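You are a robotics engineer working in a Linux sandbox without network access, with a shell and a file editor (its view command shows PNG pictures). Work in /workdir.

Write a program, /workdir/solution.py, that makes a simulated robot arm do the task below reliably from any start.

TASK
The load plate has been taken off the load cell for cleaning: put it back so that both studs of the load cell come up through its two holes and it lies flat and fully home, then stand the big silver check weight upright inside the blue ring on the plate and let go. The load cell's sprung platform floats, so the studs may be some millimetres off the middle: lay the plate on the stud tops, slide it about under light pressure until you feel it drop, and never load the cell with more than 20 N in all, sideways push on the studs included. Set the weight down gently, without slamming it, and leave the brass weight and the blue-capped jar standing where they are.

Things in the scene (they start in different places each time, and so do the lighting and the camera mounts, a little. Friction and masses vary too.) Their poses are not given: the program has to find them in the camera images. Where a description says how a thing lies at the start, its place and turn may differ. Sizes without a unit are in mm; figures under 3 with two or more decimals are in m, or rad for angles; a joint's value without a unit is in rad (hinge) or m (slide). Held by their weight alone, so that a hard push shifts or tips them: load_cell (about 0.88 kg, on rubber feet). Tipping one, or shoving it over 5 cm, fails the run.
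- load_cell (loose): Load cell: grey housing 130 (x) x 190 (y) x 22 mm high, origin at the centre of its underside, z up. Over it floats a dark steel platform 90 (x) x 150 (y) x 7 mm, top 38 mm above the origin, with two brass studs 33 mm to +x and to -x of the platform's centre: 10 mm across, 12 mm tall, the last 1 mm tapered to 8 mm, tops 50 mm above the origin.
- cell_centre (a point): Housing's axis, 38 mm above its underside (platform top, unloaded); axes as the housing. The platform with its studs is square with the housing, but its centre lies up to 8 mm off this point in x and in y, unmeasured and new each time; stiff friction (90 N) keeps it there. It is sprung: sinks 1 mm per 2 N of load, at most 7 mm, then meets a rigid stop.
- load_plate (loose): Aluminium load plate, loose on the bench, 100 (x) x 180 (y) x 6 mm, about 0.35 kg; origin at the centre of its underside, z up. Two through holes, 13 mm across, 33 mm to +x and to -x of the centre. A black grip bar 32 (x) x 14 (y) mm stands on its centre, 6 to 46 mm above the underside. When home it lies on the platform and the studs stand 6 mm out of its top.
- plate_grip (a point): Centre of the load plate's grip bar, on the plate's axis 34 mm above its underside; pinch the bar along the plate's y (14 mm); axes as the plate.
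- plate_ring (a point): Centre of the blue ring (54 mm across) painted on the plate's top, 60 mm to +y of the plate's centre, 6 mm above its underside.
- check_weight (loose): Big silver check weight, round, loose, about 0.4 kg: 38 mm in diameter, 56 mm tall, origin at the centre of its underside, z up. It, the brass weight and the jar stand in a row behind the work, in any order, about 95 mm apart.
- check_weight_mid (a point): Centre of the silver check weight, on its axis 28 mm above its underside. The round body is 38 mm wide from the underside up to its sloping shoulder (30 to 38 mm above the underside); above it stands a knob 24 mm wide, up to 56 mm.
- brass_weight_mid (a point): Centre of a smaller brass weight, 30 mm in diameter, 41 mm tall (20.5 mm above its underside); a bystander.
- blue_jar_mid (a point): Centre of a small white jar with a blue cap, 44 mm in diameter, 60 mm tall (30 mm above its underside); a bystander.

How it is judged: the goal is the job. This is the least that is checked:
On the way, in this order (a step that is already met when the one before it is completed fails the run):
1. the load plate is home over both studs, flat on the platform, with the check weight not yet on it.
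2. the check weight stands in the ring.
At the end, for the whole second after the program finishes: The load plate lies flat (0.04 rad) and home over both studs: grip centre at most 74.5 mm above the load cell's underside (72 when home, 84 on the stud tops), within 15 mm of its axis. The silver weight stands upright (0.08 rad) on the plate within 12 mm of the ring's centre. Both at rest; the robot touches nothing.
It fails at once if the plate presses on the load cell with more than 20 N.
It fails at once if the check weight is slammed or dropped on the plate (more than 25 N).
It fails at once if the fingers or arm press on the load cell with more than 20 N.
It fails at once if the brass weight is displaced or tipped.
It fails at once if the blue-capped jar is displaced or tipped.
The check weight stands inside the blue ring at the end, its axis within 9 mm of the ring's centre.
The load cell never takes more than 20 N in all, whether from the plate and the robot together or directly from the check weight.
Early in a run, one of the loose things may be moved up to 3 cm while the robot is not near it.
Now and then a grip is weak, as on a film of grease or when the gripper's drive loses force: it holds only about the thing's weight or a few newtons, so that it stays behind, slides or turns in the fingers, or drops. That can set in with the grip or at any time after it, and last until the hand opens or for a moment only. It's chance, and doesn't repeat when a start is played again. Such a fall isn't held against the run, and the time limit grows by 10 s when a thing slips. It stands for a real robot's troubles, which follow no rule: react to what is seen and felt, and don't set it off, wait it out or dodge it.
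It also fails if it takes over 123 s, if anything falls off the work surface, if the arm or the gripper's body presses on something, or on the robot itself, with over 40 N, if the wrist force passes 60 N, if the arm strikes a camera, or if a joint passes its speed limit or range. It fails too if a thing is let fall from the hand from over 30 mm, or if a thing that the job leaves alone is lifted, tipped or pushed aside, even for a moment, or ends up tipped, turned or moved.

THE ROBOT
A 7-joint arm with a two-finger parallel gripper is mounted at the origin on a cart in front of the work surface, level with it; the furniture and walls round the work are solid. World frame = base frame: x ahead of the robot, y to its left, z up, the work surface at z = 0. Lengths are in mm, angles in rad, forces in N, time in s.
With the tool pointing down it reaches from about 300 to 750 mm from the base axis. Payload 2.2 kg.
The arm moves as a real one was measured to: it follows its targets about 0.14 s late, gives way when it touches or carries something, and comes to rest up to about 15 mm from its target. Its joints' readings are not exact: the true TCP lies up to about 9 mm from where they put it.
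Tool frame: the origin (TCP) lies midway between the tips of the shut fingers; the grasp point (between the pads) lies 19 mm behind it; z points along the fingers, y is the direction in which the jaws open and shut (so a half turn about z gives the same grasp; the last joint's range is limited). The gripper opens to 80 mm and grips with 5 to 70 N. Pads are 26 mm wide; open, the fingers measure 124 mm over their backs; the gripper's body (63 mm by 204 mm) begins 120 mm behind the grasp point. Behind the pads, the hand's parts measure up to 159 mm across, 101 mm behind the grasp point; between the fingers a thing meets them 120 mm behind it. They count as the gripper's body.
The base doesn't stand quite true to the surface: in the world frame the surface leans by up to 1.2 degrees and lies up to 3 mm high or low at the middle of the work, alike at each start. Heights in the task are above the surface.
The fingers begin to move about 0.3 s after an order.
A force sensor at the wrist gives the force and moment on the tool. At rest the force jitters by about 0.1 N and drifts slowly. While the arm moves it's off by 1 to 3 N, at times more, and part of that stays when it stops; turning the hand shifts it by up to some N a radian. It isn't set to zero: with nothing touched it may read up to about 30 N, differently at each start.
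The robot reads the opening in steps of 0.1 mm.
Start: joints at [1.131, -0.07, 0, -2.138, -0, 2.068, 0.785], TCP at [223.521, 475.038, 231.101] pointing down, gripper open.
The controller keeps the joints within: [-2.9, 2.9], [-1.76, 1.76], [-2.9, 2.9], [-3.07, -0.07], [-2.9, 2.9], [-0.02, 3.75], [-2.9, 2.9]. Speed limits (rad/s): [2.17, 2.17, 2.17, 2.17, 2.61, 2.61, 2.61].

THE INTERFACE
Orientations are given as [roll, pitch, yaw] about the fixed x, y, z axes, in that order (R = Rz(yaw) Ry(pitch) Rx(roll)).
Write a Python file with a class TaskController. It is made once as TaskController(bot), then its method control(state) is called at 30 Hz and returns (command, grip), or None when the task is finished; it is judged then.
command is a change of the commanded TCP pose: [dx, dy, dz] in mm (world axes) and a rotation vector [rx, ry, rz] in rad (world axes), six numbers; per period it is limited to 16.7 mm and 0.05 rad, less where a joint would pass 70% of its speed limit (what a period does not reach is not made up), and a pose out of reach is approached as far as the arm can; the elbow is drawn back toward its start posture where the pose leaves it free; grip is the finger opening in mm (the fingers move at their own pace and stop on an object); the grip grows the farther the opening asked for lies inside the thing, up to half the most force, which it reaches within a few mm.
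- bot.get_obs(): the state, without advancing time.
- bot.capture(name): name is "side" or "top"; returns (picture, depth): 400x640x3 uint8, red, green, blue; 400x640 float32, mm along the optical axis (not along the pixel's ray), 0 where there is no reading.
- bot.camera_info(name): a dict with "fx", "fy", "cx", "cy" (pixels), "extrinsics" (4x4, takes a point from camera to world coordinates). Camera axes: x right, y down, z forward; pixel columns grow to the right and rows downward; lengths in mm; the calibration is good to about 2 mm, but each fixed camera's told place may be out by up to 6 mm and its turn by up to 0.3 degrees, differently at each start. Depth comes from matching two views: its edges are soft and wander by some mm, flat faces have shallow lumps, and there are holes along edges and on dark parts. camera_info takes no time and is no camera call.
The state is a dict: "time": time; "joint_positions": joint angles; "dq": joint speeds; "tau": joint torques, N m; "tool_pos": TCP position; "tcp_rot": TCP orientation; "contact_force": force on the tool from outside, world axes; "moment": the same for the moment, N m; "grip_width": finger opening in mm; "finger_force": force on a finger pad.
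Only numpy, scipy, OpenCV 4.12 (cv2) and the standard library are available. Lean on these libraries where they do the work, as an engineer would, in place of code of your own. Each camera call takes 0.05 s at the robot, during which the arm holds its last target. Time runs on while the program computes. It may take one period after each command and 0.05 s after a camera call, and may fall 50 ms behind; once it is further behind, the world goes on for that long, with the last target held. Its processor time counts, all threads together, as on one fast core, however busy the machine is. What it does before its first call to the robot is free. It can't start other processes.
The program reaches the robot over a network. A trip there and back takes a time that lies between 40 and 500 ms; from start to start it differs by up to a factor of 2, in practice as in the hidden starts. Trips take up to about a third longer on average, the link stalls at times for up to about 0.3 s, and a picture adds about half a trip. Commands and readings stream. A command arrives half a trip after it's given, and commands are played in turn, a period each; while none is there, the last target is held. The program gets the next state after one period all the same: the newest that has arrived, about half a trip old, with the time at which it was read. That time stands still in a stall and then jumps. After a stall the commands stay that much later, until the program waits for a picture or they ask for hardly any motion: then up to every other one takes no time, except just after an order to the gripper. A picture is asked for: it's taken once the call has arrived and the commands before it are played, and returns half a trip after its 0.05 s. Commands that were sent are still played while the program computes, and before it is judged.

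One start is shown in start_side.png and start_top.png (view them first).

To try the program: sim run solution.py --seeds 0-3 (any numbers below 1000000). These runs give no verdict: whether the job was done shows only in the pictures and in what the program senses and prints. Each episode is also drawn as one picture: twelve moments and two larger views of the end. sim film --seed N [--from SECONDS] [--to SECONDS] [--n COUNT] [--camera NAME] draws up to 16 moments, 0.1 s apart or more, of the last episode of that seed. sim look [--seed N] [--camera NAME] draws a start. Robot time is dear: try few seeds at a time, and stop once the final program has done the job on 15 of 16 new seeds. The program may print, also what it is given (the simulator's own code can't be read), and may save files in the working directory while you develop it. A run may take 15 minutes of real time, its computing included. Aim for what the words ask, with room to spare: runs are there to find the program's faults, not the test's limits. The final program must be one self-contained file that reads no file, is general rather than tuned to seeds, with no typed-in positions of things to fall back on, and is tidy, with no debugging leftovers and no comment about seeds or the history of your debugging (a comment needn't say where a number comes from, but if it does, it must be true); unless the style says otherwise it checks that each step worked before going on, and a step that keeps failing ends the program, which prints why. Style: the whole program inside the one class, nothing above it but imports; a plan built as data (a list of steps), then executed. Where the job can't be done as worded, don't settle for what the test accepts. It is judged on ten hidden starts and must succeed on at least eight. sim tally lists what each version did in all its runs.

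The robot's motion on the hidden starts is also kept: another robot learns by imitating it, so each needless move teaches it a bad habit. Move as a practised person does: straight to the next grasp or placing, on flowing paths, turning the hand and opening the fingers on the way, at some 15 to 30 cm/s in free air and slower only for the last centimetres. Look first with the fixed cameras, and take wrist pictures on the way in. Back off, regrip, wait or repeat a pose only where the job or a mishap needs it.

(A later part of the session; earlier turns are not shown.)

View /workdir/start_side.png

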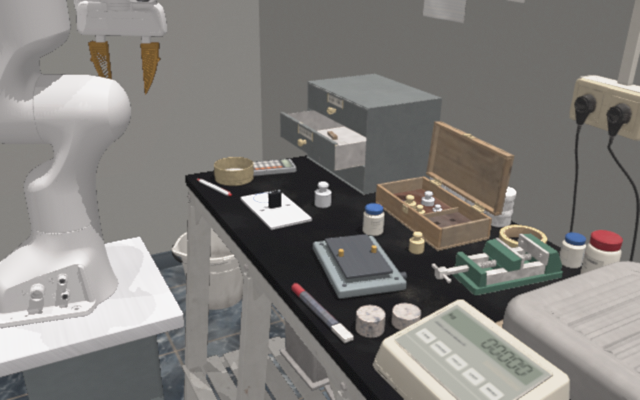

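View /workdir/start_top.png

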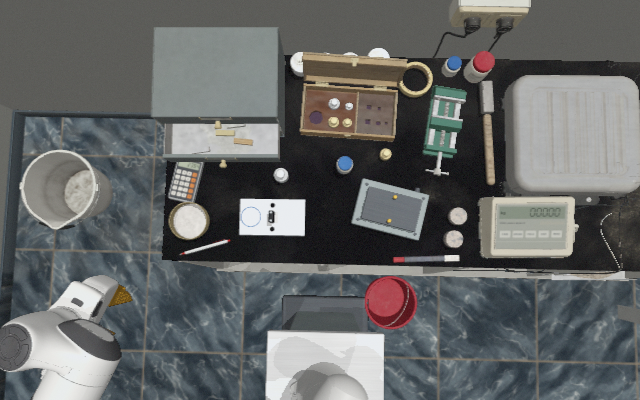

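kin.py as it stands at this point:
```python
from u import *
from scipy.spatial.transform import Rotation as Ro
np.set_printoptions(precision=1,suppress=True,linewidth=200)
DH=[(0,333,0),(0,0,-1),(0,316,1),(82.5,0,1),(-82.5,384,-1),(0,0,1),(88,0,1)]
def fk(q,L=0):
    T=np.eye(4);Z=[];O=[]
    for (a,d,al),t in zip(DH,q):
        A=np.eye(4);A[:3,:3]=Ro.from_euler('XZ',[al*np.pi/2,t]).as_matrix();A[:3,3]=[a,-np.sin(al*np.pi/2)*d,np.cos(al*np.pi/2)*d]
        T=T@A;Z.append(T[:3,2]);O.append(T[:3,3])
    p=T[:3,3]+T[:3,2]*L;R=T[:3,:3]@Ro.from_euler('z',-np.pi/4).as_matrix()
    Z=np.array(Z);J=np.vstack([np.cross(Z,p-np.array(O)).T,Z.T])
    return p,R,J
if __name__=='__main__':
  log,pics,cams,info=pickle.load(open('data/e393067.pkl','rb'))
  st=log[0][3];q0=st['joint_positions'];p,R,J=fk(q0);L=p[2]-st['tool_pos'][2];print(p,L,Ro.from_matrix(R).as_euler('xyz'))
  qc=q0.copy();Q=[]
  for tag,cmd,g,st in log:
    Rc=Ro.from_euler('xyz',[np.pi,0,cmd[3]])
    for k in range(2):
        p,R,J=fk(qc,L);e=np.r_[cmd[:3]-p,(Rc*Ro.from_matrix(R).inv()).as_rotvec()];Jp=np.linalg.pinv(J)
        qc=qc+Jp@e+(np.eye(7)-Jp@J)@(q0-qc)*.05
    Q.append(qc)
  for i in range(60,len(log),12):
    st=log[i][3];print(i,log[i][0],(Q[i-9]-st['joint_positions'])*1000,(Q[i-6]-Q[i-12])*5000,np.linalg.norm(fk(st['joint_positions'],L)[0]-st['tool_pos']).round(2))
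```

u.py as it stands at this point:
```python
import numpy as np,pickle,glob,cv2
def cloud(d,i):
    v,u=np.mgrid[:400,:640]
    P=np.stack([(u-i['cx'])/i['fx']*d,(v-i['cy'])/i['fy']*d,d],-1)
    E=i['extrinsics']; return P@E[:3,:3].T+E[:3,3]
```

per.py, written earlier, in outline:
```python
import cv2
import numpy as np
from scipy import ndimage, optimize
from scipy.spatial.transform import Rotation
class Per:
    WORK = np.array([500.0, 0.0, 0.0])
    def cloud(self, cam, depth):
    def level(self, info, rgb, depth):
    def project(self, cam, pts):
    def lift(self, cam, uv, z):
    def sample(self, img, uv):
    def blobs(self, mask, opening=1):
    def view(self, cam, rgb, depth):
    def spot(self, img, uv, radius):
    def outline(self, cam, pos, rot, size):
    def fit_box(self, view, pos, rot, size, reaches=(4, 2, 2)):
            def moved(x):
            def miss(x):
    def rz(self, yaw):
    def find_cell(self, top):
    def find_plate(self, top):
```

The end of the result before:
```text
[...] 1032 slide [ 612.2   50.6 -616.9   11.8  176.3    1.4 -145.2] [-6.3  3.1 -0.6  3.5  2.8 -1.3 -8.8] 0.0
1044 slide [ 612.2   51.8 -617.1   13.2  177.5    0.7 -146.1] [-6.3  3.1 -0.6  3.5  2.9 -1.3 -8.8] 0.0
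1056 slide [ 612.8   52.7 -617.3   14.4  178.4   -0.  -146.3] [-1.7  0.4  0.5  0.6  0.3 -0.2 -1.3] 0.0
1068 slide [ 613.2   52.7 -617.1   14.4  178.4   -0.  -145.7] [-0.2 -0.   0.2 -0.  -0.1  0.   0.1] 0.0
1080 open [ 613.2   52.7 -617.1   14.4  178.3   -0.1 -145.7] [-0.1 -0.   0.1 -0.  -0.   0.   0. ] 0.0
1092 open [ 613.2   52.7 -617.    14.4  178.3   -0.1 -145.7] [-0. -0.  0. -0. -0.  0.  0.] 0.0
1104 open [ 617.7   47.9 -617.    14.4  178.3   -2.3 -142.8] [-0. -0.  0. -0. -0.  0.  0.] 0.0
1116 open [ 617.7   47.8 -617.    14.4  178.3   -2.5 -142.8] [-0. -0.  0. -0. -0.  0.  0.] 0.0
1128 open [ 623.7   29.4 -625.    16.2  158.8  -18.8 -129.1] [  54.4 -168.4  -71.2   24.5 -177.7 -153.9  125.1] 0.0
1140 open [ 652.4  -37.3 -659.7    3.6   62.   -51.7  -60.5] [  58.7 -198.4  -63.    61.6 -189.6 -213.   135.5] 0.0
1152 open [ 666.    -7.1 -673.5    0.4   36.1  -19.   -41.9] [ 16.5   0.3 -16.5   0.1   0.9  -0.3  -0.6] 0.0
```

```bash
cd /workdir; cat > k2.py <<'E'
from kin import *
log,pics,cams,info=pickle.load(open('data/e393067.pkl','rb'))
for i in [*range(96,140,12),180,228,*range(240,290,12),378,*range(456,510,12),*range(552,1100,12),1152]:
    st=log[i][3];cmd=log[i-12][1];p,R,J=fk(st['joint_positions'],312.3)
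    Rc=Ro.from_euler('xyz',[np.pi,0,cmd[3]]);e=np.r_[cmd[:3]-p,(Rc*Ro.from_matrix(R).inv()).as_rotvec()]
    print(i,log[i][0],np.linalg.pinv(J)@e*1000,(log[i+3][3]['joint_positions']-log[i-3][3]['joint_positions'])*5000)
print(st['joint_positions']*10)
E
python3 k2.py
```

```text
96 app [ 0.1 15.4 -0.3 16.6 11.7  2.3 12.5] [-73.3  -0.   78.6   0.2   0.    0.    4.2]
108 app [ 0.3 15.7 -0.3 16.6 13.4  2.3 11. ] [-72.9  -0.   72.7  -0.   -0.   -0.    0. ]
120 app [ 0.7 27.1  0.1 28.8 17.7 -0.1 18.2] [-58.9  34.7  62.6  43.8  13.3   0.1  50.5]
132 app [ 0.1 16.  -0.4 18.3 15.8 -1.1 10.8] [-49.9  12.3  49.8   7.9   2.7   0.    2.1]
180 down [-1.4  2.9  0.4 -0.6 19.5 11.   0.3] [-30.8  37.8  30.8  -0.    1.2  29.7   0.1]
228 down [-4.8 -0.3  4.2 -3.6 23.2 11.5 -6.3] [-14.7   5.5  14.1  -0.   -0.    7.1   0. ]
240 down [-4.4 -0.4  3.8 -3.6 21.6 11.  -5.2] [-11.9  -0.   11.5  -0.1  -0.    0.1  -0.1]
252 down [-4.1 -0.4  3.4 -3.6 20.2 11.  -4.2] [-10.4  -0.   11.3  -0.   -0.    0.   -0. ]
264 down [ -4.3 -11.4   3.  -17.9  17.4  15.7  -7.5] [ -6.9  -0.   13.5 -13.1  -0.    7.    0.1]
276 down [ -4.2 -11.6   2.7 -16.8  16.4  14.8  -6.9] [-8.4  0.   7.6 -0.   0.   0.2  0. ]
288 grip [ -4.  -11.6   2.5 -16.8  15.7  14.7  -6.4] [-7.4 -0.1  7.2  0.   0.   0.   0. ]
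378 lift [ -1.2 -29.4  -1.2   1.9   1.8 -22.3   3.5] [-3.  -0.   2.7 -0.  -0.  -3.2 -0. ]
456 carry [ -1.9   2.7  -2.   27.6   4.1 -23.6 -17.3] [-52.9  17.8  56.7  11.8   0.1  -0.5  -3.3]
468 carry [ -3.3   1.8  -3.3  26.9   4.1 -23.3 -17.4] [-69.7   0.   67.9   0.3   0.1  -0.2  -0. ]
480 carry [ -3.1   1.9  -3.1  26.9   4.1 -23.1 -17.4] [-64.7   0.   63.2  10.4  -0.  -12.4  -2.9]
492 carry [ -3.3   6.2  -3.3  31.8   5.6 -24.8 -20.9] [-57.5  10.1  44.2  56.4   0.1 -37.8 -22.5]
504 carry [ -3.2   2.9  -3.1  27.6   5.5 -22.6 -19.4] [-40.    4.4  42.3  -0.    0.    0.   -0.1]
552 low [ -4.7   0.4  -1.1  20.6  15.1  -4.4 -23.7] [-23.8   0.   29.9   7.1   0.   -0.    0. ]
564 low [ -4.8   0.3  -1.4  19.9  14.   -4.4 -22.8] [-27.2   0.1  26.2   0.   -0.   -0.1   0.1]
576 low [ -4.6   1.3  -1.4  20.7  13.1  -4.4 -21.6] [-21.    0.9  24.5   5.2   0.    0.    0. ]
588 low [ -4.4   4.6  -1.4  23.   12.9  -4.7 -17.8] [-17.1   9.2  18.    7.4  -0.    0.    0. ]
600 free [ -4.3   3.6  -1.4  22.3  12.   -4.7 -17.2] [-37.4  -0.   37.1   0.3  -0.   -0.    0. ]
612 free [ -4.2   3.9  -1.5  22.5  11.3  -4.9 -16.6] [-6.6  4.1  8.4  7.3  0.1  0.   0. ]
624 free [ -4.2   5.   -1.4  24.2  11.2  -6.9 -15.3] [-10.9  17.   13.5  20.2   0.    0.1   0. ]
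636 free [ -4.1   4.5  -1.2  24.5  11.   -9.  -14.1] [-9.  15.9 11.6 19.7  0.   0.   0. ]
648 free [ -3.7   2.8  -1.2  23.   10.5  -9.6 -10.6] [-1.9  0.5 12.9 -0.  -0.  -0.  -0.1]
660 free [-3.2  1.3 -1.3 21.1  9.8 -9.1 -5.5] [-0.8 -0.  10.8  0.   0.   0.   0. ]
672 free [-2.7 -0.5 -1.4 18.7  9.2 -8.5 -1. ] [-1.9  0.   5.7 -0.   0.   0.  -0. ]
684 free [-2.7 -6.4 -1.4 10.6  8.7 -6.4 -1.7] [-6.   0.   2.9 -0.   0.  -0.   0. ]
696 free [ -2.8 -12.3  -1.5   2.6   8.2  -4.2  -2.4] [-7.  -0.   3.8 -0.  -0.   0.  -0. ]
708 free [ -3.8 -13.9  -2.2   0.4   8.1  -3.6  -5.5] [-8.7  0.   0.1  0.  -0.  -0.  -0. ]
720 free [ -4.2 -12.5  -2.1   2.3   8.2  -4.1 -10.1] [-11.    0.    0.1  -0.1  -0.   -0.    0. ]
732 free [ -4.5 -11.2  -2.    4.1   8.2  -4.6 -14.4] [-9.4 -0.   0.   0.  -0.  -0.   0. ]
744 touch [ -4.  -11.2  -1.4   4.1   8.   -4.6 -14.2] [-2.6  0.   3.8  0.   0.  -0.   0. ]
756 touch [ -4.   -9.6  -1.5   3.7   7.9  -2.6 -14.1] [-2.9  0.4  2.7  0.1 -0.  -0.1 -0. ]
768 touch [ -4.   -7.5  -1.5   2.4   7.9   3.5 -14.1] [-2.5 11.4  2.6  0.   0.   0.  -0. ]
780 touch [ -4.1  -7.3  -1.4   1.2   7.9   8.3 -14.1] [-2.4 13.1  2.4  0.  -0.  11.8 -0. ]
792 touch [ -4.2  -8.1  -1.3  -0.1   8.    8.8 -14.2] [-1.9 14.1  1.9 -0.1  0.  13.8  0. ]
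804 touch [ -4.3  -8.7  -1.2  -1.2   8.1   9.5 -14.2] [-1.7 13.7  1.7 -0.   0.  13.6  0. ]
816 touch [ -4.4  -9.4  -1.1  -2.4   8.2  10.  -14.3] [-1.3 12.1  1.3 -0.   0.  12.   0. ]
828 touch [ -4.4  -8.3  -1.   -3.5   8.3  11.2 -14.4] [-1.3  2.8  1.1 -0.  -0.   8.1  0. ]
840 touch [ -4.5  -5.2  -0.9  -4.5   8.5  13.7 -14.5] [-1.   4.3  1.  -0.6 -0.   9.   0. ]
852 touch [ -4.6  -1.6  -0.9  -4.7   8.6  15.8 -14.5] [-0.9  3.4  1.1 -2.6  0.1  9.6  0. ]
864 touch [ -4.6   2.3  -0.8  -4.7   8.7  18.6 -14.6] [-0.7  2.7  0.7 -2.1  0.   7.5  0. ]
876 touch [ -4.7   6.3  -0.8  -4.8   8.9  21.5 -14.7] [-0.7  1.9  0.8 -1.2 -0.   5.3 -0. ]
888 touch [ -4.7   6.6  -0.8  -4.8   8.8  21.7 -14.7] [-0.8  0.   0.7 -0.  -0.  -0.  -0. ]
900 slide [ -4.7   6.6  -0.8  -4.8   8.8  21.7 -14.6] [-0.1 -0.   0.   0.   0.   0.  -0. ]
912 slide [ -5.3   7.   -1.3  -4.3   8.8  21.5 -15.8] [-1.3  0.   0.6 -0.  -0.   1.8 -0. ]
924 slide [ -6.4   7.6  -1.9  -3.1   9.   19.1 -18.7] [-3.2  0.8  0.  -0.   0.1  4.8  0. ]
936 slide [ -7.2   8.3  -2.2  -1.9   9.1  17.1 -21.5] [-4.9  0.6  0.   0.1 -0.   3.7  0. ]
948 slide [ -7.7   8.9  -2.3  -0.7   9.2  15.5 -24.3] [-5.1  0.4  0.  -0.  -0.   2.2 -0.6]
960 slide [ -7.9   9.7  -2.4   0.6   9.2  14.4 -25.2] [-6.6  0.3 -0.   0.   0.1  1.5 -6.6]
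972 slide [ -8.1  10.5  -2.5   1.9   9.3  13.6 -25.4] [-6.7  0.3 -0.  -0.  -0.   1.  -7. ]
984 slide [ -8.1  11.4  -2.5   3.2   9.4  12.8 -25.4] [-6.8  0.2  0.  -0.1  0.   0.8 -7. ]
996 slide [ -8.2  12.2  -2.6   4.5   9.4  12.2 -25.5] [-6.6  0.2 -0.   0.   0.   0.7 -6.7]
1008 slide [ -8.2  13.1  -2.6   5.8   9.5  11.5 -25.6] [-6.6  0.2  0.  -0.   0.1  0.7 -6.6]
1020 slide [ -8.3  13.9  -2.6   7.1   9.5  10.9 -25.6] [-6.6  0.2  0.   0.   0.1  0.5 -6.7]
1032 slide [ -8.3  14.8  -2.7   8.5   9.6  10.3 -25.7] [-6.4  0.2  0.1 -0.   0.   0.6 -6.4]
1044 slide [ -8.5  15.7  -2.7   9.8   9.6   9.7 -25.9] [-6.3  0.2 -0.  -0.  -0.   0.5 -6.4]
1056 slide [ -8.5  16.6  -2.7  11.2   9.7   9.1 -25.9] [-6.   0.2 -0.  -0.   0.   0.5 -5.7]
1068 slide [ -8.2  16.7  -2.5  11.3   9.6   9.  -25.6] [-0.1 -0.  -0.1 -0.  -0.  -0.  -0. ]
1080 open [ -8.2  16.7  -2.5  11.3   9.6   9.  -25.6] [-0.1 -0.   0.   0.   0.   0.1 -0. ]
1092 open [ -8.2  16.7  -2.5  11.3   9.6   9.  -25.6] [-4.5  2.1 -0.   0.   0.   0.7 -2.5]
1152 open [ -3.8 -15.6  -2.6  -0.    5.3 -18.5 -19.6] [  0.  -32.6  -0.   -0.1  -0.  -29.4  -0. ]
[ -2.5   0.4  -0.2 -23.2  -0.   23.6   7. ]
```

```bash
cd /workdir; cat > k3.py <<'E'
from kin import *
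from scipy.optimize import least_squares
rows=[]
for f in('e393067','e378101'):
  log,pics,cams,info=pickle.load(open('data/%s.pkl'%f,'rb'))
  ref=log[230 if f=='e393067' else 180][3]['contact_force']
  for i in range(100,len(log)-4,3):
    st=log[i][3];cmd=log[i-9][1]
    if np.linalg.norm(log[i][1]-log[i-24][1])>9 or log[i][3]['time']-log[i-24][3]['time']>.9:continue
    p,R,J=fk(st['joint_positions'],312.3)
    Rc=Ro.from_euler('xyz',[np.pi,0,cmd[3]]);e=np.r_[cmd[:3]-p,(Rc*Ro.from_matrix(R).inv()).as_rotvec()]
    dq=(log[i+3][3]['joint_positions']-log[i-3][3]['joint_positions'])*5000
    F=st['contact_force']-ref
    if f=='e378101' and 200<i<350:continue
    rows.append((f,i,log[i][0],np.linalg.pinv(J)@e,dq,st['joint_positions'],F,J))
def tau(r,x):
    J=fk(r[5],x[2])[2].copy();J[:3]/=1000
    K=J.T@np.diag([x[0]]*3+[x[1]]*3)@J+np.diag([40,30,50,25,35,25,10])*x[3]
    return K@r[3]+r[7][:3].T@r[6]/1000
def res(x):
    o=[]
    for r in rows:
        t=tau(r,x[:4])
        for j in(1,3,5):
            if abs(r[4][j])>5:o.append(t[j]-x[4+j//2]*np.sign(r[4][j])-x[7+j//2])
    return np.array(o)
for x0 in ([750,15,107,1],):
    s=least_squares(res,x0+[.5,.5,.5,0,0,0],loss='soft_l1',f_scale=.1,x_scale=[100,5,50,.2]+[.1]*6,max_nfev=12);np.set_printoptions(precision=2);print(s.x,s.fun.std(),len(s.fun))
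for r in rows[::6]:print(r[:3],tau(r,[750,15,107,1]),tau(r,s.x),r[4].round())
E
python3 k3.py
```

```text
[385.82  -1.98 -22.     0.47   1.81   0.6    0.1   -1.04   0.03  -0.15] 0.1409787744081366 236
('e393067', 100, 'app') [-0.33  0.14 -0.36  2.13  0.75  0.65  0.45] [-0.01  0.23 -0.03  0.85  0.23  0.08  0.01] [-77.   0.  76.  -0.  -0.  -0.   0.]
('e393067', 118, 'app') [-0.39  0.92 -0.41  3.29  1.15  0.76  0.78] [ 0.02  0.97  0.    1.02  0.28 -0.2   0.04] [-61.  22.  63.  29.  10.   0.  42.]
('e393067', 136, 'app') [-0.29  0.23 -0.32  1.93  0.91  0.42  0.45] [-0.07  0.36 -0.08  0.65  0.28 -0.09  0.  ] [-46.   1.  45.   1.   2.  -0.   0.]
('e393067', 232, 'down') [-0.68 -0.12 -0.27  0.01  1.08  0.41  0.16] [-0.48 -0.03 -0.3  -0.12  0.41  0.16 -0.06] [-14.  -0.  14.   0.  -0.   2.  -0.]
('e393067', 250, 'down') [-0.59 -0.17 -0.22 -0.04  1.    0.37  0.17] [-0.38 -0.08 -0.21 -0.15  0.38  0.14 -0.05] [-11.   0.  11.   0.  -0.   0.  -0.]
('e393067', 268, 'down') [-0.59 -0.61 -0.25 -1.14  0.83  0.31  0.07] [-0.35 -0.45 -0.19 -0.54  0.36  0.28 -0.05] [-8. -0.  9. -5.  0.  3. -0.]
('e393067', 286, 'grip') [-0.51 -0.82 -0.2  -0.96  0.78  0.35  0.07] [-0.29 -0.65 -0.14 -0.37  0.33  0.32 -0.05] [-7.  0.  7.  0.  0.  0. -0.]
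('e393067', 304, 'grip') [-0.75 -1.21 -0.5  -0.83  0.63  0.29  0.06] [-0.66 -0.99 -0.56 -0.31  0.22  0.24 -0.04] [-15.  -0.   2.  -3.   0.   2.  -0.]
('e393067', 322, 'grip') [-0.37 -1.59 -0.12 -0.69  0.57  0.25  0.04] [-0.45 -1.37 -0.36 -0.18  0.19  0.21 -0.04] [-12.  -0.  11.   0.  -0.  -0.   0.]
('e393067', 391, 'carry') [-0.4  -3.75 -0.41  2.32  0.21  0.06  0.15] [-0.11 -1.05 -0.11  0.36  0.11 -0.11  0.  ] [-2.  0.  2. -0.  0.  0. -0.]
('e393067', 475, 'carry') [-0.97 -1.15 -1.01  3.34  0.1   0.22 -0.29] [-0.57  0.58 -0.58  0.61  0.22 -0.34 -0.07] [-66.   0.  65.   0.   0.  -0.   0.]
('e393067', 550, 'low') [-0.85 -1.7  -0.71  3.67  0.6   0.98 -0.34] [-0.67  0.35 -0.59  0.57  0.42 -0.09 -0.1 ] [-24.   2.  31.   8.  -0.   0.  -0.]
('e393067', 568, 'low') [-1.19 -1.37 -1.08  3.25  0.5   0.86 -0.32] [-0.87  0.54 -0.8   0.36  0.36 -0.13 -0.09] [-24.  -0.  24.  -0.   0.   0.   0.]
('e393067', 586, 'low') [-1.01 -0.95 -0.9   3.35  0.56  0.85 -0.21] [-0.64  0.74 -0.57  0.42  0.38 -0.17 -0.08] [-16.  12.  19.  11.   0.   0.   0.]
('e393067', 628, 'free') [-1.   -0.88 -0.89  3.47  0.48  0.74 -0.16] [-0.64  0.88 -0.57  0.41  0.32 -0.27 -0.07] [-9. 14. 11. 17. -0. -0. -0.]
('e393067', 646, 'free') [-0.68 -1.16 -0.58  3.21  0.5   0.62 -0.08] [-0.42  0.63 -0.36  0.4   0.3  -0.24 -0.05] [-3.  2. 14.  2. -0. -0.  0.]
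('e393067', 664, 'free') [-0.74 -1.11 -0.68  2.9   0.5   0.6   0.09] [-0.42  0.67 -0.38  0.28  0.23 -0.2  -0.03] [-0.  0. 10.  0. -0.  0.  0.]
('e393067', 682, 'free') [-0.92 -1.38 -0.87  2.01  0.51  0.47  0.12] [-0.44  0.33 -0.4   0.04  0.26 -0.11 -0.03] [-7. -0.  3.  0. -0.  0.  0.]
('e393067', 700, 'free') [-1.08 -1.49 -1.03  1.    0.47  0.34  0.08] [-0.53  0.14 -0.49 -0.29  0.27 -0.01 -0.03] [-3.  0.  2.  0. -0.  0.  0.]
('e393067', 721, 'free') [-1.36 -1.54 -1.28  1.41  0.44  0.41 -0.08] [-0.67  0.12 -0.61 -0.1   0.35 -0.02 -0.06] [-10.   0.  -0.  -0.  -0.   0.  -0.]
('e393067', 739, 'free') [-1.01 -1.43 -0.92  1.43  0.33  0.39 -0.18] [-0.63  0.23 -0.57 -0.16  0.26 -0.06 -0.06] [-4.  0.  3. -0.  0.  0. -0.]
('e393067', 757, 'touch') [-0.96 -0.89 -0.87  1.12  0.35  0.46 -0.18] [-0.55  0.43 -0.48 -0.23  0.29  0.   -0.06] [-3.  1.  3. -0. -0. -0.  0.]
('e393067', 775, 'touch') [-1.13 -0.4  -1.04  0.77  0.31  0.67 -0.18] [-0.72  0.83 -0.66 -0.63  0.25  0.02 -0.06] [-2. 11.  2.  0. -0.  3.  0.]
('e393067', 793, 'touch') [-1.08 -0.26 -0.97  0.35  0.33  0.55 -0.18] [-0.66  0.91 -0.59 -0.94  0.27 -0.1  -0.06] [-2. 15.  2.  0.  0. 15. -0.]
('e393067', 811, 'touch') [-1.13 -0.4  -1.    0.52  0.33  0.73 -0.18] [-0.7   0.72 -0.63 -0.64  0.26  0.11 -0.06] [-2. 14.  2. -0.  0. 14. -0.]
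('e393067', 829, 'touch') [-1.01 -0.36 -0.87  0.15  0.36  0.57 -0.18] [-0.59  0.54 -0.5  -0.75  0.29  0.01 -0.06] [-1.  3.  1.  0. -0.  9.  0.]
('e393067', 847, 'touch') [-1.08  0.29 -0.93 -0.48  0.36  0.4  -0.18] [-0.65  0.59 -0.56 -0.89  0.28 -0.06 -0.06] [-1.  4.  1. -2. -0. 11.  0.]
('e393067', 865, 'touch') [-1.02  0.64 -0.87 -0.68  0.38  0.4  -0.18] [-0.59  0.35 -0.49 -0.68  0.3  -0.01 -0.06] [-1.  3.  1. -2.  0.  7. -0.]
('e393067', 883, 'touch') [-1.08  0.86 -0.92 -0.95  0.37  0.27 -0.18] [-0.63  0.28 -0.54 -0.74  0.29 -0.1  -0.06] [-1. -0.  1. -0.  0.  0. -0.]
('e393067', 925, 'slide') [-1.66  0.73 -1.48 -0.45  0.42  0.41 -0.25] [-0.85  0.12 -0.73 -0.27  0.4   0.08 -0.08] [-3.  1. -0.  0.  0.  4. -0.]
('e393067', 943, 'slide') [-1.73  0.79 -1.52 -0.29  0.44  0.38 -0.33] [-0.81  0.15 -0.67 -0.13  0.47  0.1  -0.1 ] [-5.  0.  0. -0. -0.  3.  0.]
('e393067', 961, 'slide') [-1.7   0.7  -1.47  0.04  0.46  0.44 -0.37] [-0.75  0.06 -0.59  0.13  0.51  0.16 -0.11] [-6.  0.  0. -0. -0.  1. -7.]
('e393067', 979, 'slide') [-1.8   0.54 -1.57  0.35  0.45  0.47 -0.37] [-0.81 -0.09 -0.66  0.33  0.51  0.17 -0.11] [-6.  0. -0.  0. -0.  1. -6.]
('e393067', 997, 'slide') [-1.91  0.65 -1.68  0.47  0.44  0.47 -0.37] [-0.9   0.04 -0.75  0.33  0.5   0.14 -0.11] [-6.  0. -0.  0. -0.  1. -6.]
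('e393067', 1015, 'slide') [-1.74  0.62 -1.51  0.74  0.49  0.52 -0.37] [-0.73  0.02 -0.56  0.49  0.55  0.16 -0.11] [-7.  0. -0.  0. -0.  1. -7.]
('e393067', 1033, 'slide') [-1.79  0.84 -1.55  0.7   0.49  0.45 -0.37] [-0.75  0.27 -0.59  0.32  0.55  0.05 -0.11] [-7.  0.  0. -0.  0.  1. -7.]
('e393067', 1051, 'slide') [-1.98  0.86 -1.75  0.98  0.46  0.52 -0.37] [-0.93  0.31 -0.77  0.47  0.51  0.09 -0.11] [-6.  0.  0.  0. -0.  1. -6.]
('e393067', 1069, 'slide') [-1.61  0.76 -1.37  1.1   0.48  0.55 -0.37] [-0.68  0.22 -0.51  0.57  0.53  0.11 -0.1 ] [-0. -0. -0.  0. -0.  0.  0.]
('e393067', 1111, 'open') [-1.15  0.22 -0.93  1.39  0.31  0.55 -0.36] [-0.73  0.22 -0.61  0.45  0.32  0.03 -0.09] [-0.  0. -0.  0.  0.  0. -0.]
('e378101', 109, 'app') [-0.6   0.59 -0.83  1.81  0.84  0.56 -0.33] [-0.59  0.58 -0.7   0.57  0.48 -0.01 -0.11] [-83.   3.  84.   2.   9.  -0.  -8.]
('e378101', 127, 'app') [-0.64  0.34 -0.81  1.97  0.87  0.48 -0.33] [-0.64  0.39 -0.72  0.68  0.49 -0.07 -0.11] [-64.  19.  65.  13.   4.  -0.  -4.]
('e378101', 145, 'down') [-0.71  0.35 -0.87  1.83  0.85  0.43 -0.33] [-0.72  0.43 -0.8   0.56  0.47 -0.11 -0.11] [-56.   0.  56.   0.   3.   0.  -2.]
('e378101', 385, 'carry') [-1.07 -2.32 -1.09  0.73 -0.35 -0.26 -0.02] [-0.51 -1.26 -0.53  0.5  -0.09  0.01  0.  ] [-1.  0.  0. -0. -0. -0.  0.]
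('e378101', 466, 'carry') [-1.55 -1.01 -1.58  1.77 -0.55 -0.1  -0.29] [-0.95 -0.31 -0.97  0.65 -0.11 -0.23 -0.03] [-57.  -0.  57.  -0.   0.  -0.   0.]
('e378101', 550, 'low') [-1.25  0.13 -1.25  0.33 -0.15  0.33 -0.34] [-0.89  0.2  -0.89 -0.18  0.05 -0.05 -0.06] [-25.   2.  31.   0.   0.   3.  -0.]
('e378101', 568, 'low') [-1.47  0.24 -1.49  0.24 -0.17  0.31 -0.32] [-1.    0.3  -1.   -0.24  0.05 -0.07 -0.06] [-24.   0.  24.  -0.  -0.   0.   0.]
('e378101', 586, 'low') [-1.33  1.4  -1.34 -0.56 -0.1   0.22 -0.24] [-0.86  0.88 -0.86 -0.63  0.06 -0.11 -0.05] [-16.  21.  21.   0.   0.  19.  -0.]
('e378101', 628, 'free') [-1.41  0.89 -1.43  1.14 -0.13  0.38 -0.18] [-0.93  0.81 -0.94  0.03  0.01 -0.21 -0.04] [-9.  4. 13. -0.  0.  6.  0.]
('e378101', 646, 'free') [-1.22  0.73 -1.24  1.63 -0.12  0.48 -0.08] [-0.81  0.76 -0.82  0.32 -0.03 -0.13 -0.02] [-2.  1. 13.  0. -0.  0.  0.]
('e378101', 664, 'free') [-1.06  0.63 -1.1   1.11 -0.04  0.3   0.09] [-0.6   0.63 -0.61  0.04 -0.03 -0.24 -0.  ] [ 0.  0. 11.  0. -0.  0.  0.]
('e378101', 682, 'free') [-1.44  0.54 -1.48  0.13 -0.08  0.18  0.11] [-0.84  0.45 -0.86 -0.27 -0.06 -0.13 -0.  ] [-6.  0.  2.  0.  0.  0. -0.]
('e378101', 700, 'free') [-1.45  0.5  -1.49 -1.02 -0.09 -0.05  0.05] [-0.82  0.32 -0.84 -0.75 -0.03 -0.13 -0.01] [-7.  0.  1. -0. -0.  0. -0.]
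('e378101', 718, 'free') [-1.58  0.48 -1.61 -0.67 -0.15 -0.03 -0.11] [-0.92  0.33 -0.94 -0.65  0.01 -0.19 -0.03] [-11.   0.  -0.   0.   0.  -0.  -0.]
('e378101', 736, 'free') [-1.29  0.47 -1.31 -0.27 -0.19  0.12 -0.22] [-0.79  0.34 -0.8  -0.38  0.03 -0.08 -0.04] [-1.  0.  0. -0.  0. -0. -0.]
('e378101', 754, 'touch') [-1.3   0.86 -1.32 -0.53 -0.18  0.14 -0.22] [-0.79  0.52 -0.79 -0.5   0.03 -0.07 -0.04] [-3.  0.  3.  0. -0.  0.  0.]
('e378101', 772, 'touch') [-1.35  1.27 -1.36 -0.92 -0.18  0.18 -0.22] [-0.84  0.75 -0.84 -0.77  0.02 -0.09 -0.04] [-3. 18.  3. -0.  0. 17. -0.]
('e378101', 790, 'touch') [-1.38  1.2  -1.39 -0.92 -0.17  0.25 -0.22] [-0.87  0.65 -0.88 -0.66  0.02  0.01 -0.04] [-2. 15.  2.  0. -0. 15.  0.]
('e378101', 808, 'touch') [-1.35  1.34 -1.35 -1.3  -0.15  0.11 -0.23] [-0.85  0.77 -0.84 -0.96  0.04 -0.1  -0.04] [-2. 15.  2. -0. -0. 15. -0.]
('e378101', 826, 'touch') [-1.49  1.44 -1.49 -1.45 -0.16  0.12 -0.23] [-0.99  0.83 -0.99 -1.01  0.02 -0.07 -0.05] [-1. 15.  1.  0.  0. 15. -0.]
('e378101', 844, 'touch') [-1.4   1.4  -1.39 -1.66 -0.13  0.02 -0.23] [-0.9   0.78 -0.89 -1.16  0.05 -0.15 -0.05] [-1. 15.  1. -0.  0. 15.  0.]
('e378101', 862, 'touch') [-1.41  1.51 -1.4  -1.78 -0.11  0.   -0.23] [-0.92  0.87 -0.9  -1.25  0.05 -0.16 -0.05] [-1. 15.  1. -1.  0. 16.  0.]
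('e378101', 880, 'touch') [-1.43  1.45 -1.41 -1.62 -0.09  0.09 -0.23] [-0.94  0.83 -0.92 -1.09  0.06 -0.06 -0.05] [-1. 14.  1. -1. -0. 15. -0.]
('e378101', 898, 'touch') [-1.5   1.41 -1.47 -1.54 -0.09  0.15 -0.24] [-1.01  0.73 -0.99 -0.97  0.05 -0.   -0.05] [-0. 14.  1. -1.  0. 15. -0.]
('e378101', 916, 'touch') [-1.62  1.08 -1.6  -1.28 -0.11  0.19 -0.23] [-1.13  0.63 -1.12 -0.86  0.03  0.03 -0.05] [-0.  0.  1.  0.  0.  0. -0.]
('e378101', 958, 'slide') [-1.86  1.22 -1.81 -1.09 -0.14  0.13 -0.37] [-1.26  0.8  -1.23 -0.9   0.08 -0.09 -0.07] [-6. -0. -0. -0.  0.  0. -5.]
('e378101', 976, 'slide') [-1.75  1.29 -1.68 -1.08 -0.1   0.01 -0.37] [-1.12  0.9  -1.08 -1.04  0.12 -0.25 -0.07] [-7.  1.  0. -0.  0.  1. -7.]
('e378101', 994, 'slide') [-2.1   1.09 -2.04 -0.6  -0.12  0.13 -0.38] [-1.36  0.75 -1.32 -0.73  0.11 -0.18 -0.08] [-8.  1.  0. -0. -0.  1. -8.]
('e378101', 1012, 'slide') [-2.05  1.01 -1.98 -0.28 -0.08  0.17 -0.38] [-1.27  0.71 -1.22 -0.58  0.15 -0.19 -0.08] [-8.  1.  0. -0.  0.  1. -8.]
('e378101', 1033, 'slide') [-1.95  1.03 -1.88  0.15 -0.06  0.3  -0.38] [-1.18  0.79 -1.13 -0.34  0.16 -0.11 -0.08] [-6.  0.  0. -0.  0.  1. -6.]
('e378101', 1051, 'slide') [-2.1   0.97 -2.04  0.47 -0.08  0.34 -0.38] [-1.32  0.77 -1.27 -0.2   0.14 -0.12 -0.08] [-7.  0. -0. -0. -0.  1. -7.]
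('e378101', 1069, 'slide') [-2.01  0.87 -1.94  0.83 -0.05  0.39 -0.38] [-1.21  0.72 -1.15 -0.02  0.17 -0.11 -0.08] [-7.  0.  0. -0. -0.  1. -7.]
('e378101', 1087, 'slide') [-1.87  0.87 -1.8   0.89 -0.1   0.34 -0.36] [-1.22  0.75 -1.18 -0.05  0.11 -0.19 -0.07] [-4.  0.  0.  0. -0.  0. -3.]
('e378101', 1129, 'open') [-1.68  0.82 -1.62  0.99 -0.1   0.39 -0.36] [-1.11  0.71 -1.07  0.05  0.11 -0.13 -0.07] [-0. -0.  0. -0.  0. -0. -0.]
```

```bash
cd /workdir; cat > f1.py <<'E'
from u import *
from per import *
p=Per();T=[]
def finger(w,a0=10,t0=4,a1=13,t1=17,H=55):
    return [np.array([[sx*a,s*(w/2+t),-h] for a,tt,h in((a0,t0,0),(a1,t1,H)) for sx in(-1,1) for t in(0,tt)]) for s in(-1,1)]
for f in ('e378101','e393067'):
  log,pics,cams,info=pickle.load(open('data/%s.pkl'%f,'rb'))
  for k,(c,tag,im,d,st) in enumerate(pics):
    if c=='side' and k in(2,4,5,10):
        cam=cams['side'];R=Rotation.from_euler('xyz',st['tcp_rot']).as_matrix();pos=st['tool_pos']-[0,0,2]
        u,v=p.project(cam,pos).astype(int);crop=im[v-55:v+15,u-25:u+25]
        a=cv2.resize(crop[...,::-1],None,fx=8,fy=8,interpolation=cv2.INTER_CUBIC)
        for F in finger(st['grip_width']):
            uv=(p.project(cam,pos+F@R.T)-[u-25,v-55]+.5)*8
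            cv2.polylines(a,[cv2.convexHull(uv.astype('int32'))],True,(0,255,0))
        print(im[v-15,u-10:u+14:3].tolist())
        T.append(a)
cv2.imwrite('t1.png',np.vstack([np.hstack(T[:4]),np.hstack(T[4:8])]))
E
python3 f1.py
```

View /workdir/t1.png

```text
[[115, 90, 59], [53, 52, 50], [51, 50, 50], [88, 74, 56], [125, 98, 60], [127, 98, 61], [114, 90, 58], [100, 80, 54]]
[[114, 90, 59], [120, 95, 61], [125, 99, 63], [117, 93, 61], [101, 81, 57], [98, 79, 56], [52, 51, 53], [54, 52, 53]]
[[117, 93, 63], [125, 98, 64], [135, 105, 66], [117, 92, 60], [108, 87, 58], [107, 85, 57], [113, 100, 84], [148, 147, 143]]
[[119, 93, 61], [110, 87, 57], [61, 59, 60], [125, 101, 68], [135, 104, 64], [136, 106, 64], [114, 90, 57], [110, 87, 57]]
[[139, 110, 73], [139, 110, 71], [136, 106, 69], [133, 105, 69], [134, 105, 69], [134, 106, 69], [134, 107, 71], [139, 140, 140]]
[[133, 106, 72], [138, 109, 72], [132, 105, 70], [134, 106, 71], [134, 106, 70], [131, 104, 69], [63, 62, 61], [64, 62, 61]]
[[107, 90, 70], [136, 108, 75], [128, 103, 72], [132, 105, 71], [132, 105, 71], [132, 105, 70], [128, 102, 68], [59, 56, 57]]
[[138, 109, 68], [138, 108, 67], [138, 107, 67], [125, 98, 63], [133, 104, 66], [133, 104, 65], [133, 103, 65], [134, 104, 66]]
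```

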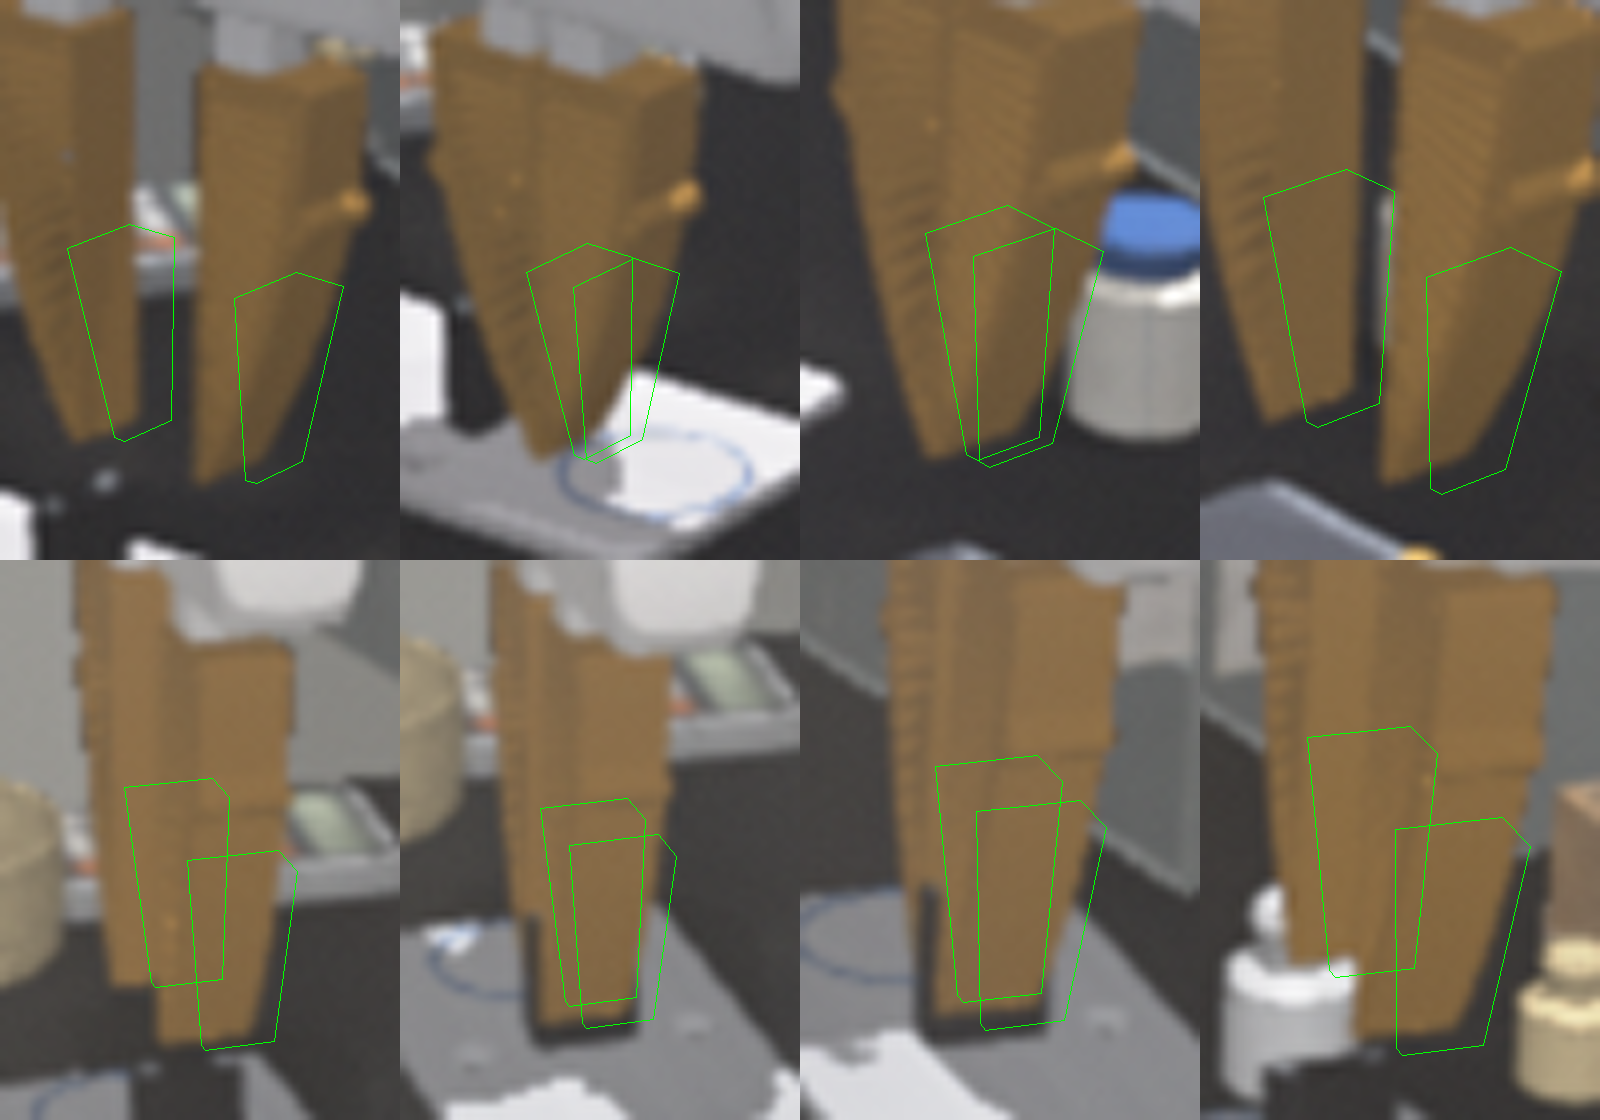

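```bash
cd /workdir; cat > f2.py <<'E'
from u import *
from per import *
p=Per();Z=[]
def match(cam,im,st,x):
    a0,t0,a1,t1=x;w=st['grip_width'];H=70
    R=Rotation.from_euler('xyz',st['tcp_rot']).as_matrix();pos=st['tool_pos']-[0,0,2]
    g=im.astype('f');o=np.clip((g[...,0]-g[...,2])/55,0,1)
    c=np.round(p.project(cam,pos)).astype(int)+[-25,-22]
    T=np.zeros((36*8,50*8),'uint8')
    for s in(-1,1):
        F=np.array([[sx*a,s*(w/2+t),-h] for a,tt,h in((a0,t0,0),(a1,t1,H)) for sx in(-1,1) for t in(0,tt)])
        uv=(p.project(cam,pos+F@R.T)-c+.5)*8-.5
        cv2.fillConvexPoly(T,cv2.convexHull(np.round(uv*16).astype('int32')),255,shift=4)
    T=cv2.GaussianBlur(cv2.resize(T,None,fx=.5,fy=.5,interpolation=cv2.INTER_AREA).astype('f')/255,(0,0),2)
    W=cv2.resize(o[c[1]-10:c[1]+46,c[0]-10:c[0]+60],None,fx=4,fy=4)
    r=cv2.matchTemplate(W,T,cv2.TM_CCOEFF_NORMED);_,m,_,l=cv2.minMaxLoc(r)
    return m,np.array(l)/4-10
for f in ('e378101','e393067'):
  log,pics,cams,info=pickle.load(open('data/%s.pkl'%f,'rb'))
  for k,(c,tag,im,d,st) in enumerate(pics):
    if c=='side' and k>1:Z.append((cams['side'],im,st))
r=optimize.minimize(lambda x:-np.mean([match(*z,x)[0] for z in Z]),[12,3,13,28],method='Powell',options=dict(maxfev=250,xtol=.2))
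print(r.x,r.fun)
for z in Z:print(match(*z,r.x),z[2]['grip_width'],z[2]['tool_pos'].round())
E
python3 f2.py
```

```text
[12.40559092  3.42179999 13.35636569 36.71998543] -0.9546110885483878
(0.9875814914703369, array([-5.  , -0.25])) 45.046 [458. 109.  65.]
(0.989274799823761, array([-5.25, -1.25])) 0.505 [456. 112.   9.]
(0.9912346005439758, array([-5. , -1.5])) 0.505 [ 455. -124.   95.]
(0.9565190076828003, array([-5.  , -2.25])) 0.505 [ 451. -143.   73.]
(0.9033825397491455, array([-5., -2.])) 0.505 [ 454. -144.   44.]
(0.9095100164413452, array([-4.75, -2.  ])) 0.505 [ 449. -159.   43.]
(0.990433394908905, array([-4.75, -1.5 ])) 39.996 [ 457. -162.   95.]
(0.8977764248847961, array([-4.  , -0.25])) 45.046 [447. 158.  65.]
(0.9715733528137207, array([-3.75, -0.5 ])) 12.221 [446. 158.  21.]
(0.966698944568634, array([-4., -2.])) 12.019 [ 482. -101.  111.]
(0.9668797254562378, array([-4.25, -2.  ])) 12.019 [ 482. -120.   83.]
(0.9678460359573364, array([-4.25, -2.  ])) 11.918 [ 490. -122.   68.]
(0.9603973031044006, array([-4.25, -2.25])) 12.019 [ 488. -136.   68.]
(0.9054476022720337, array([-4.75, -2.  ])) 39.996 [ 494. -140.  119.]
```

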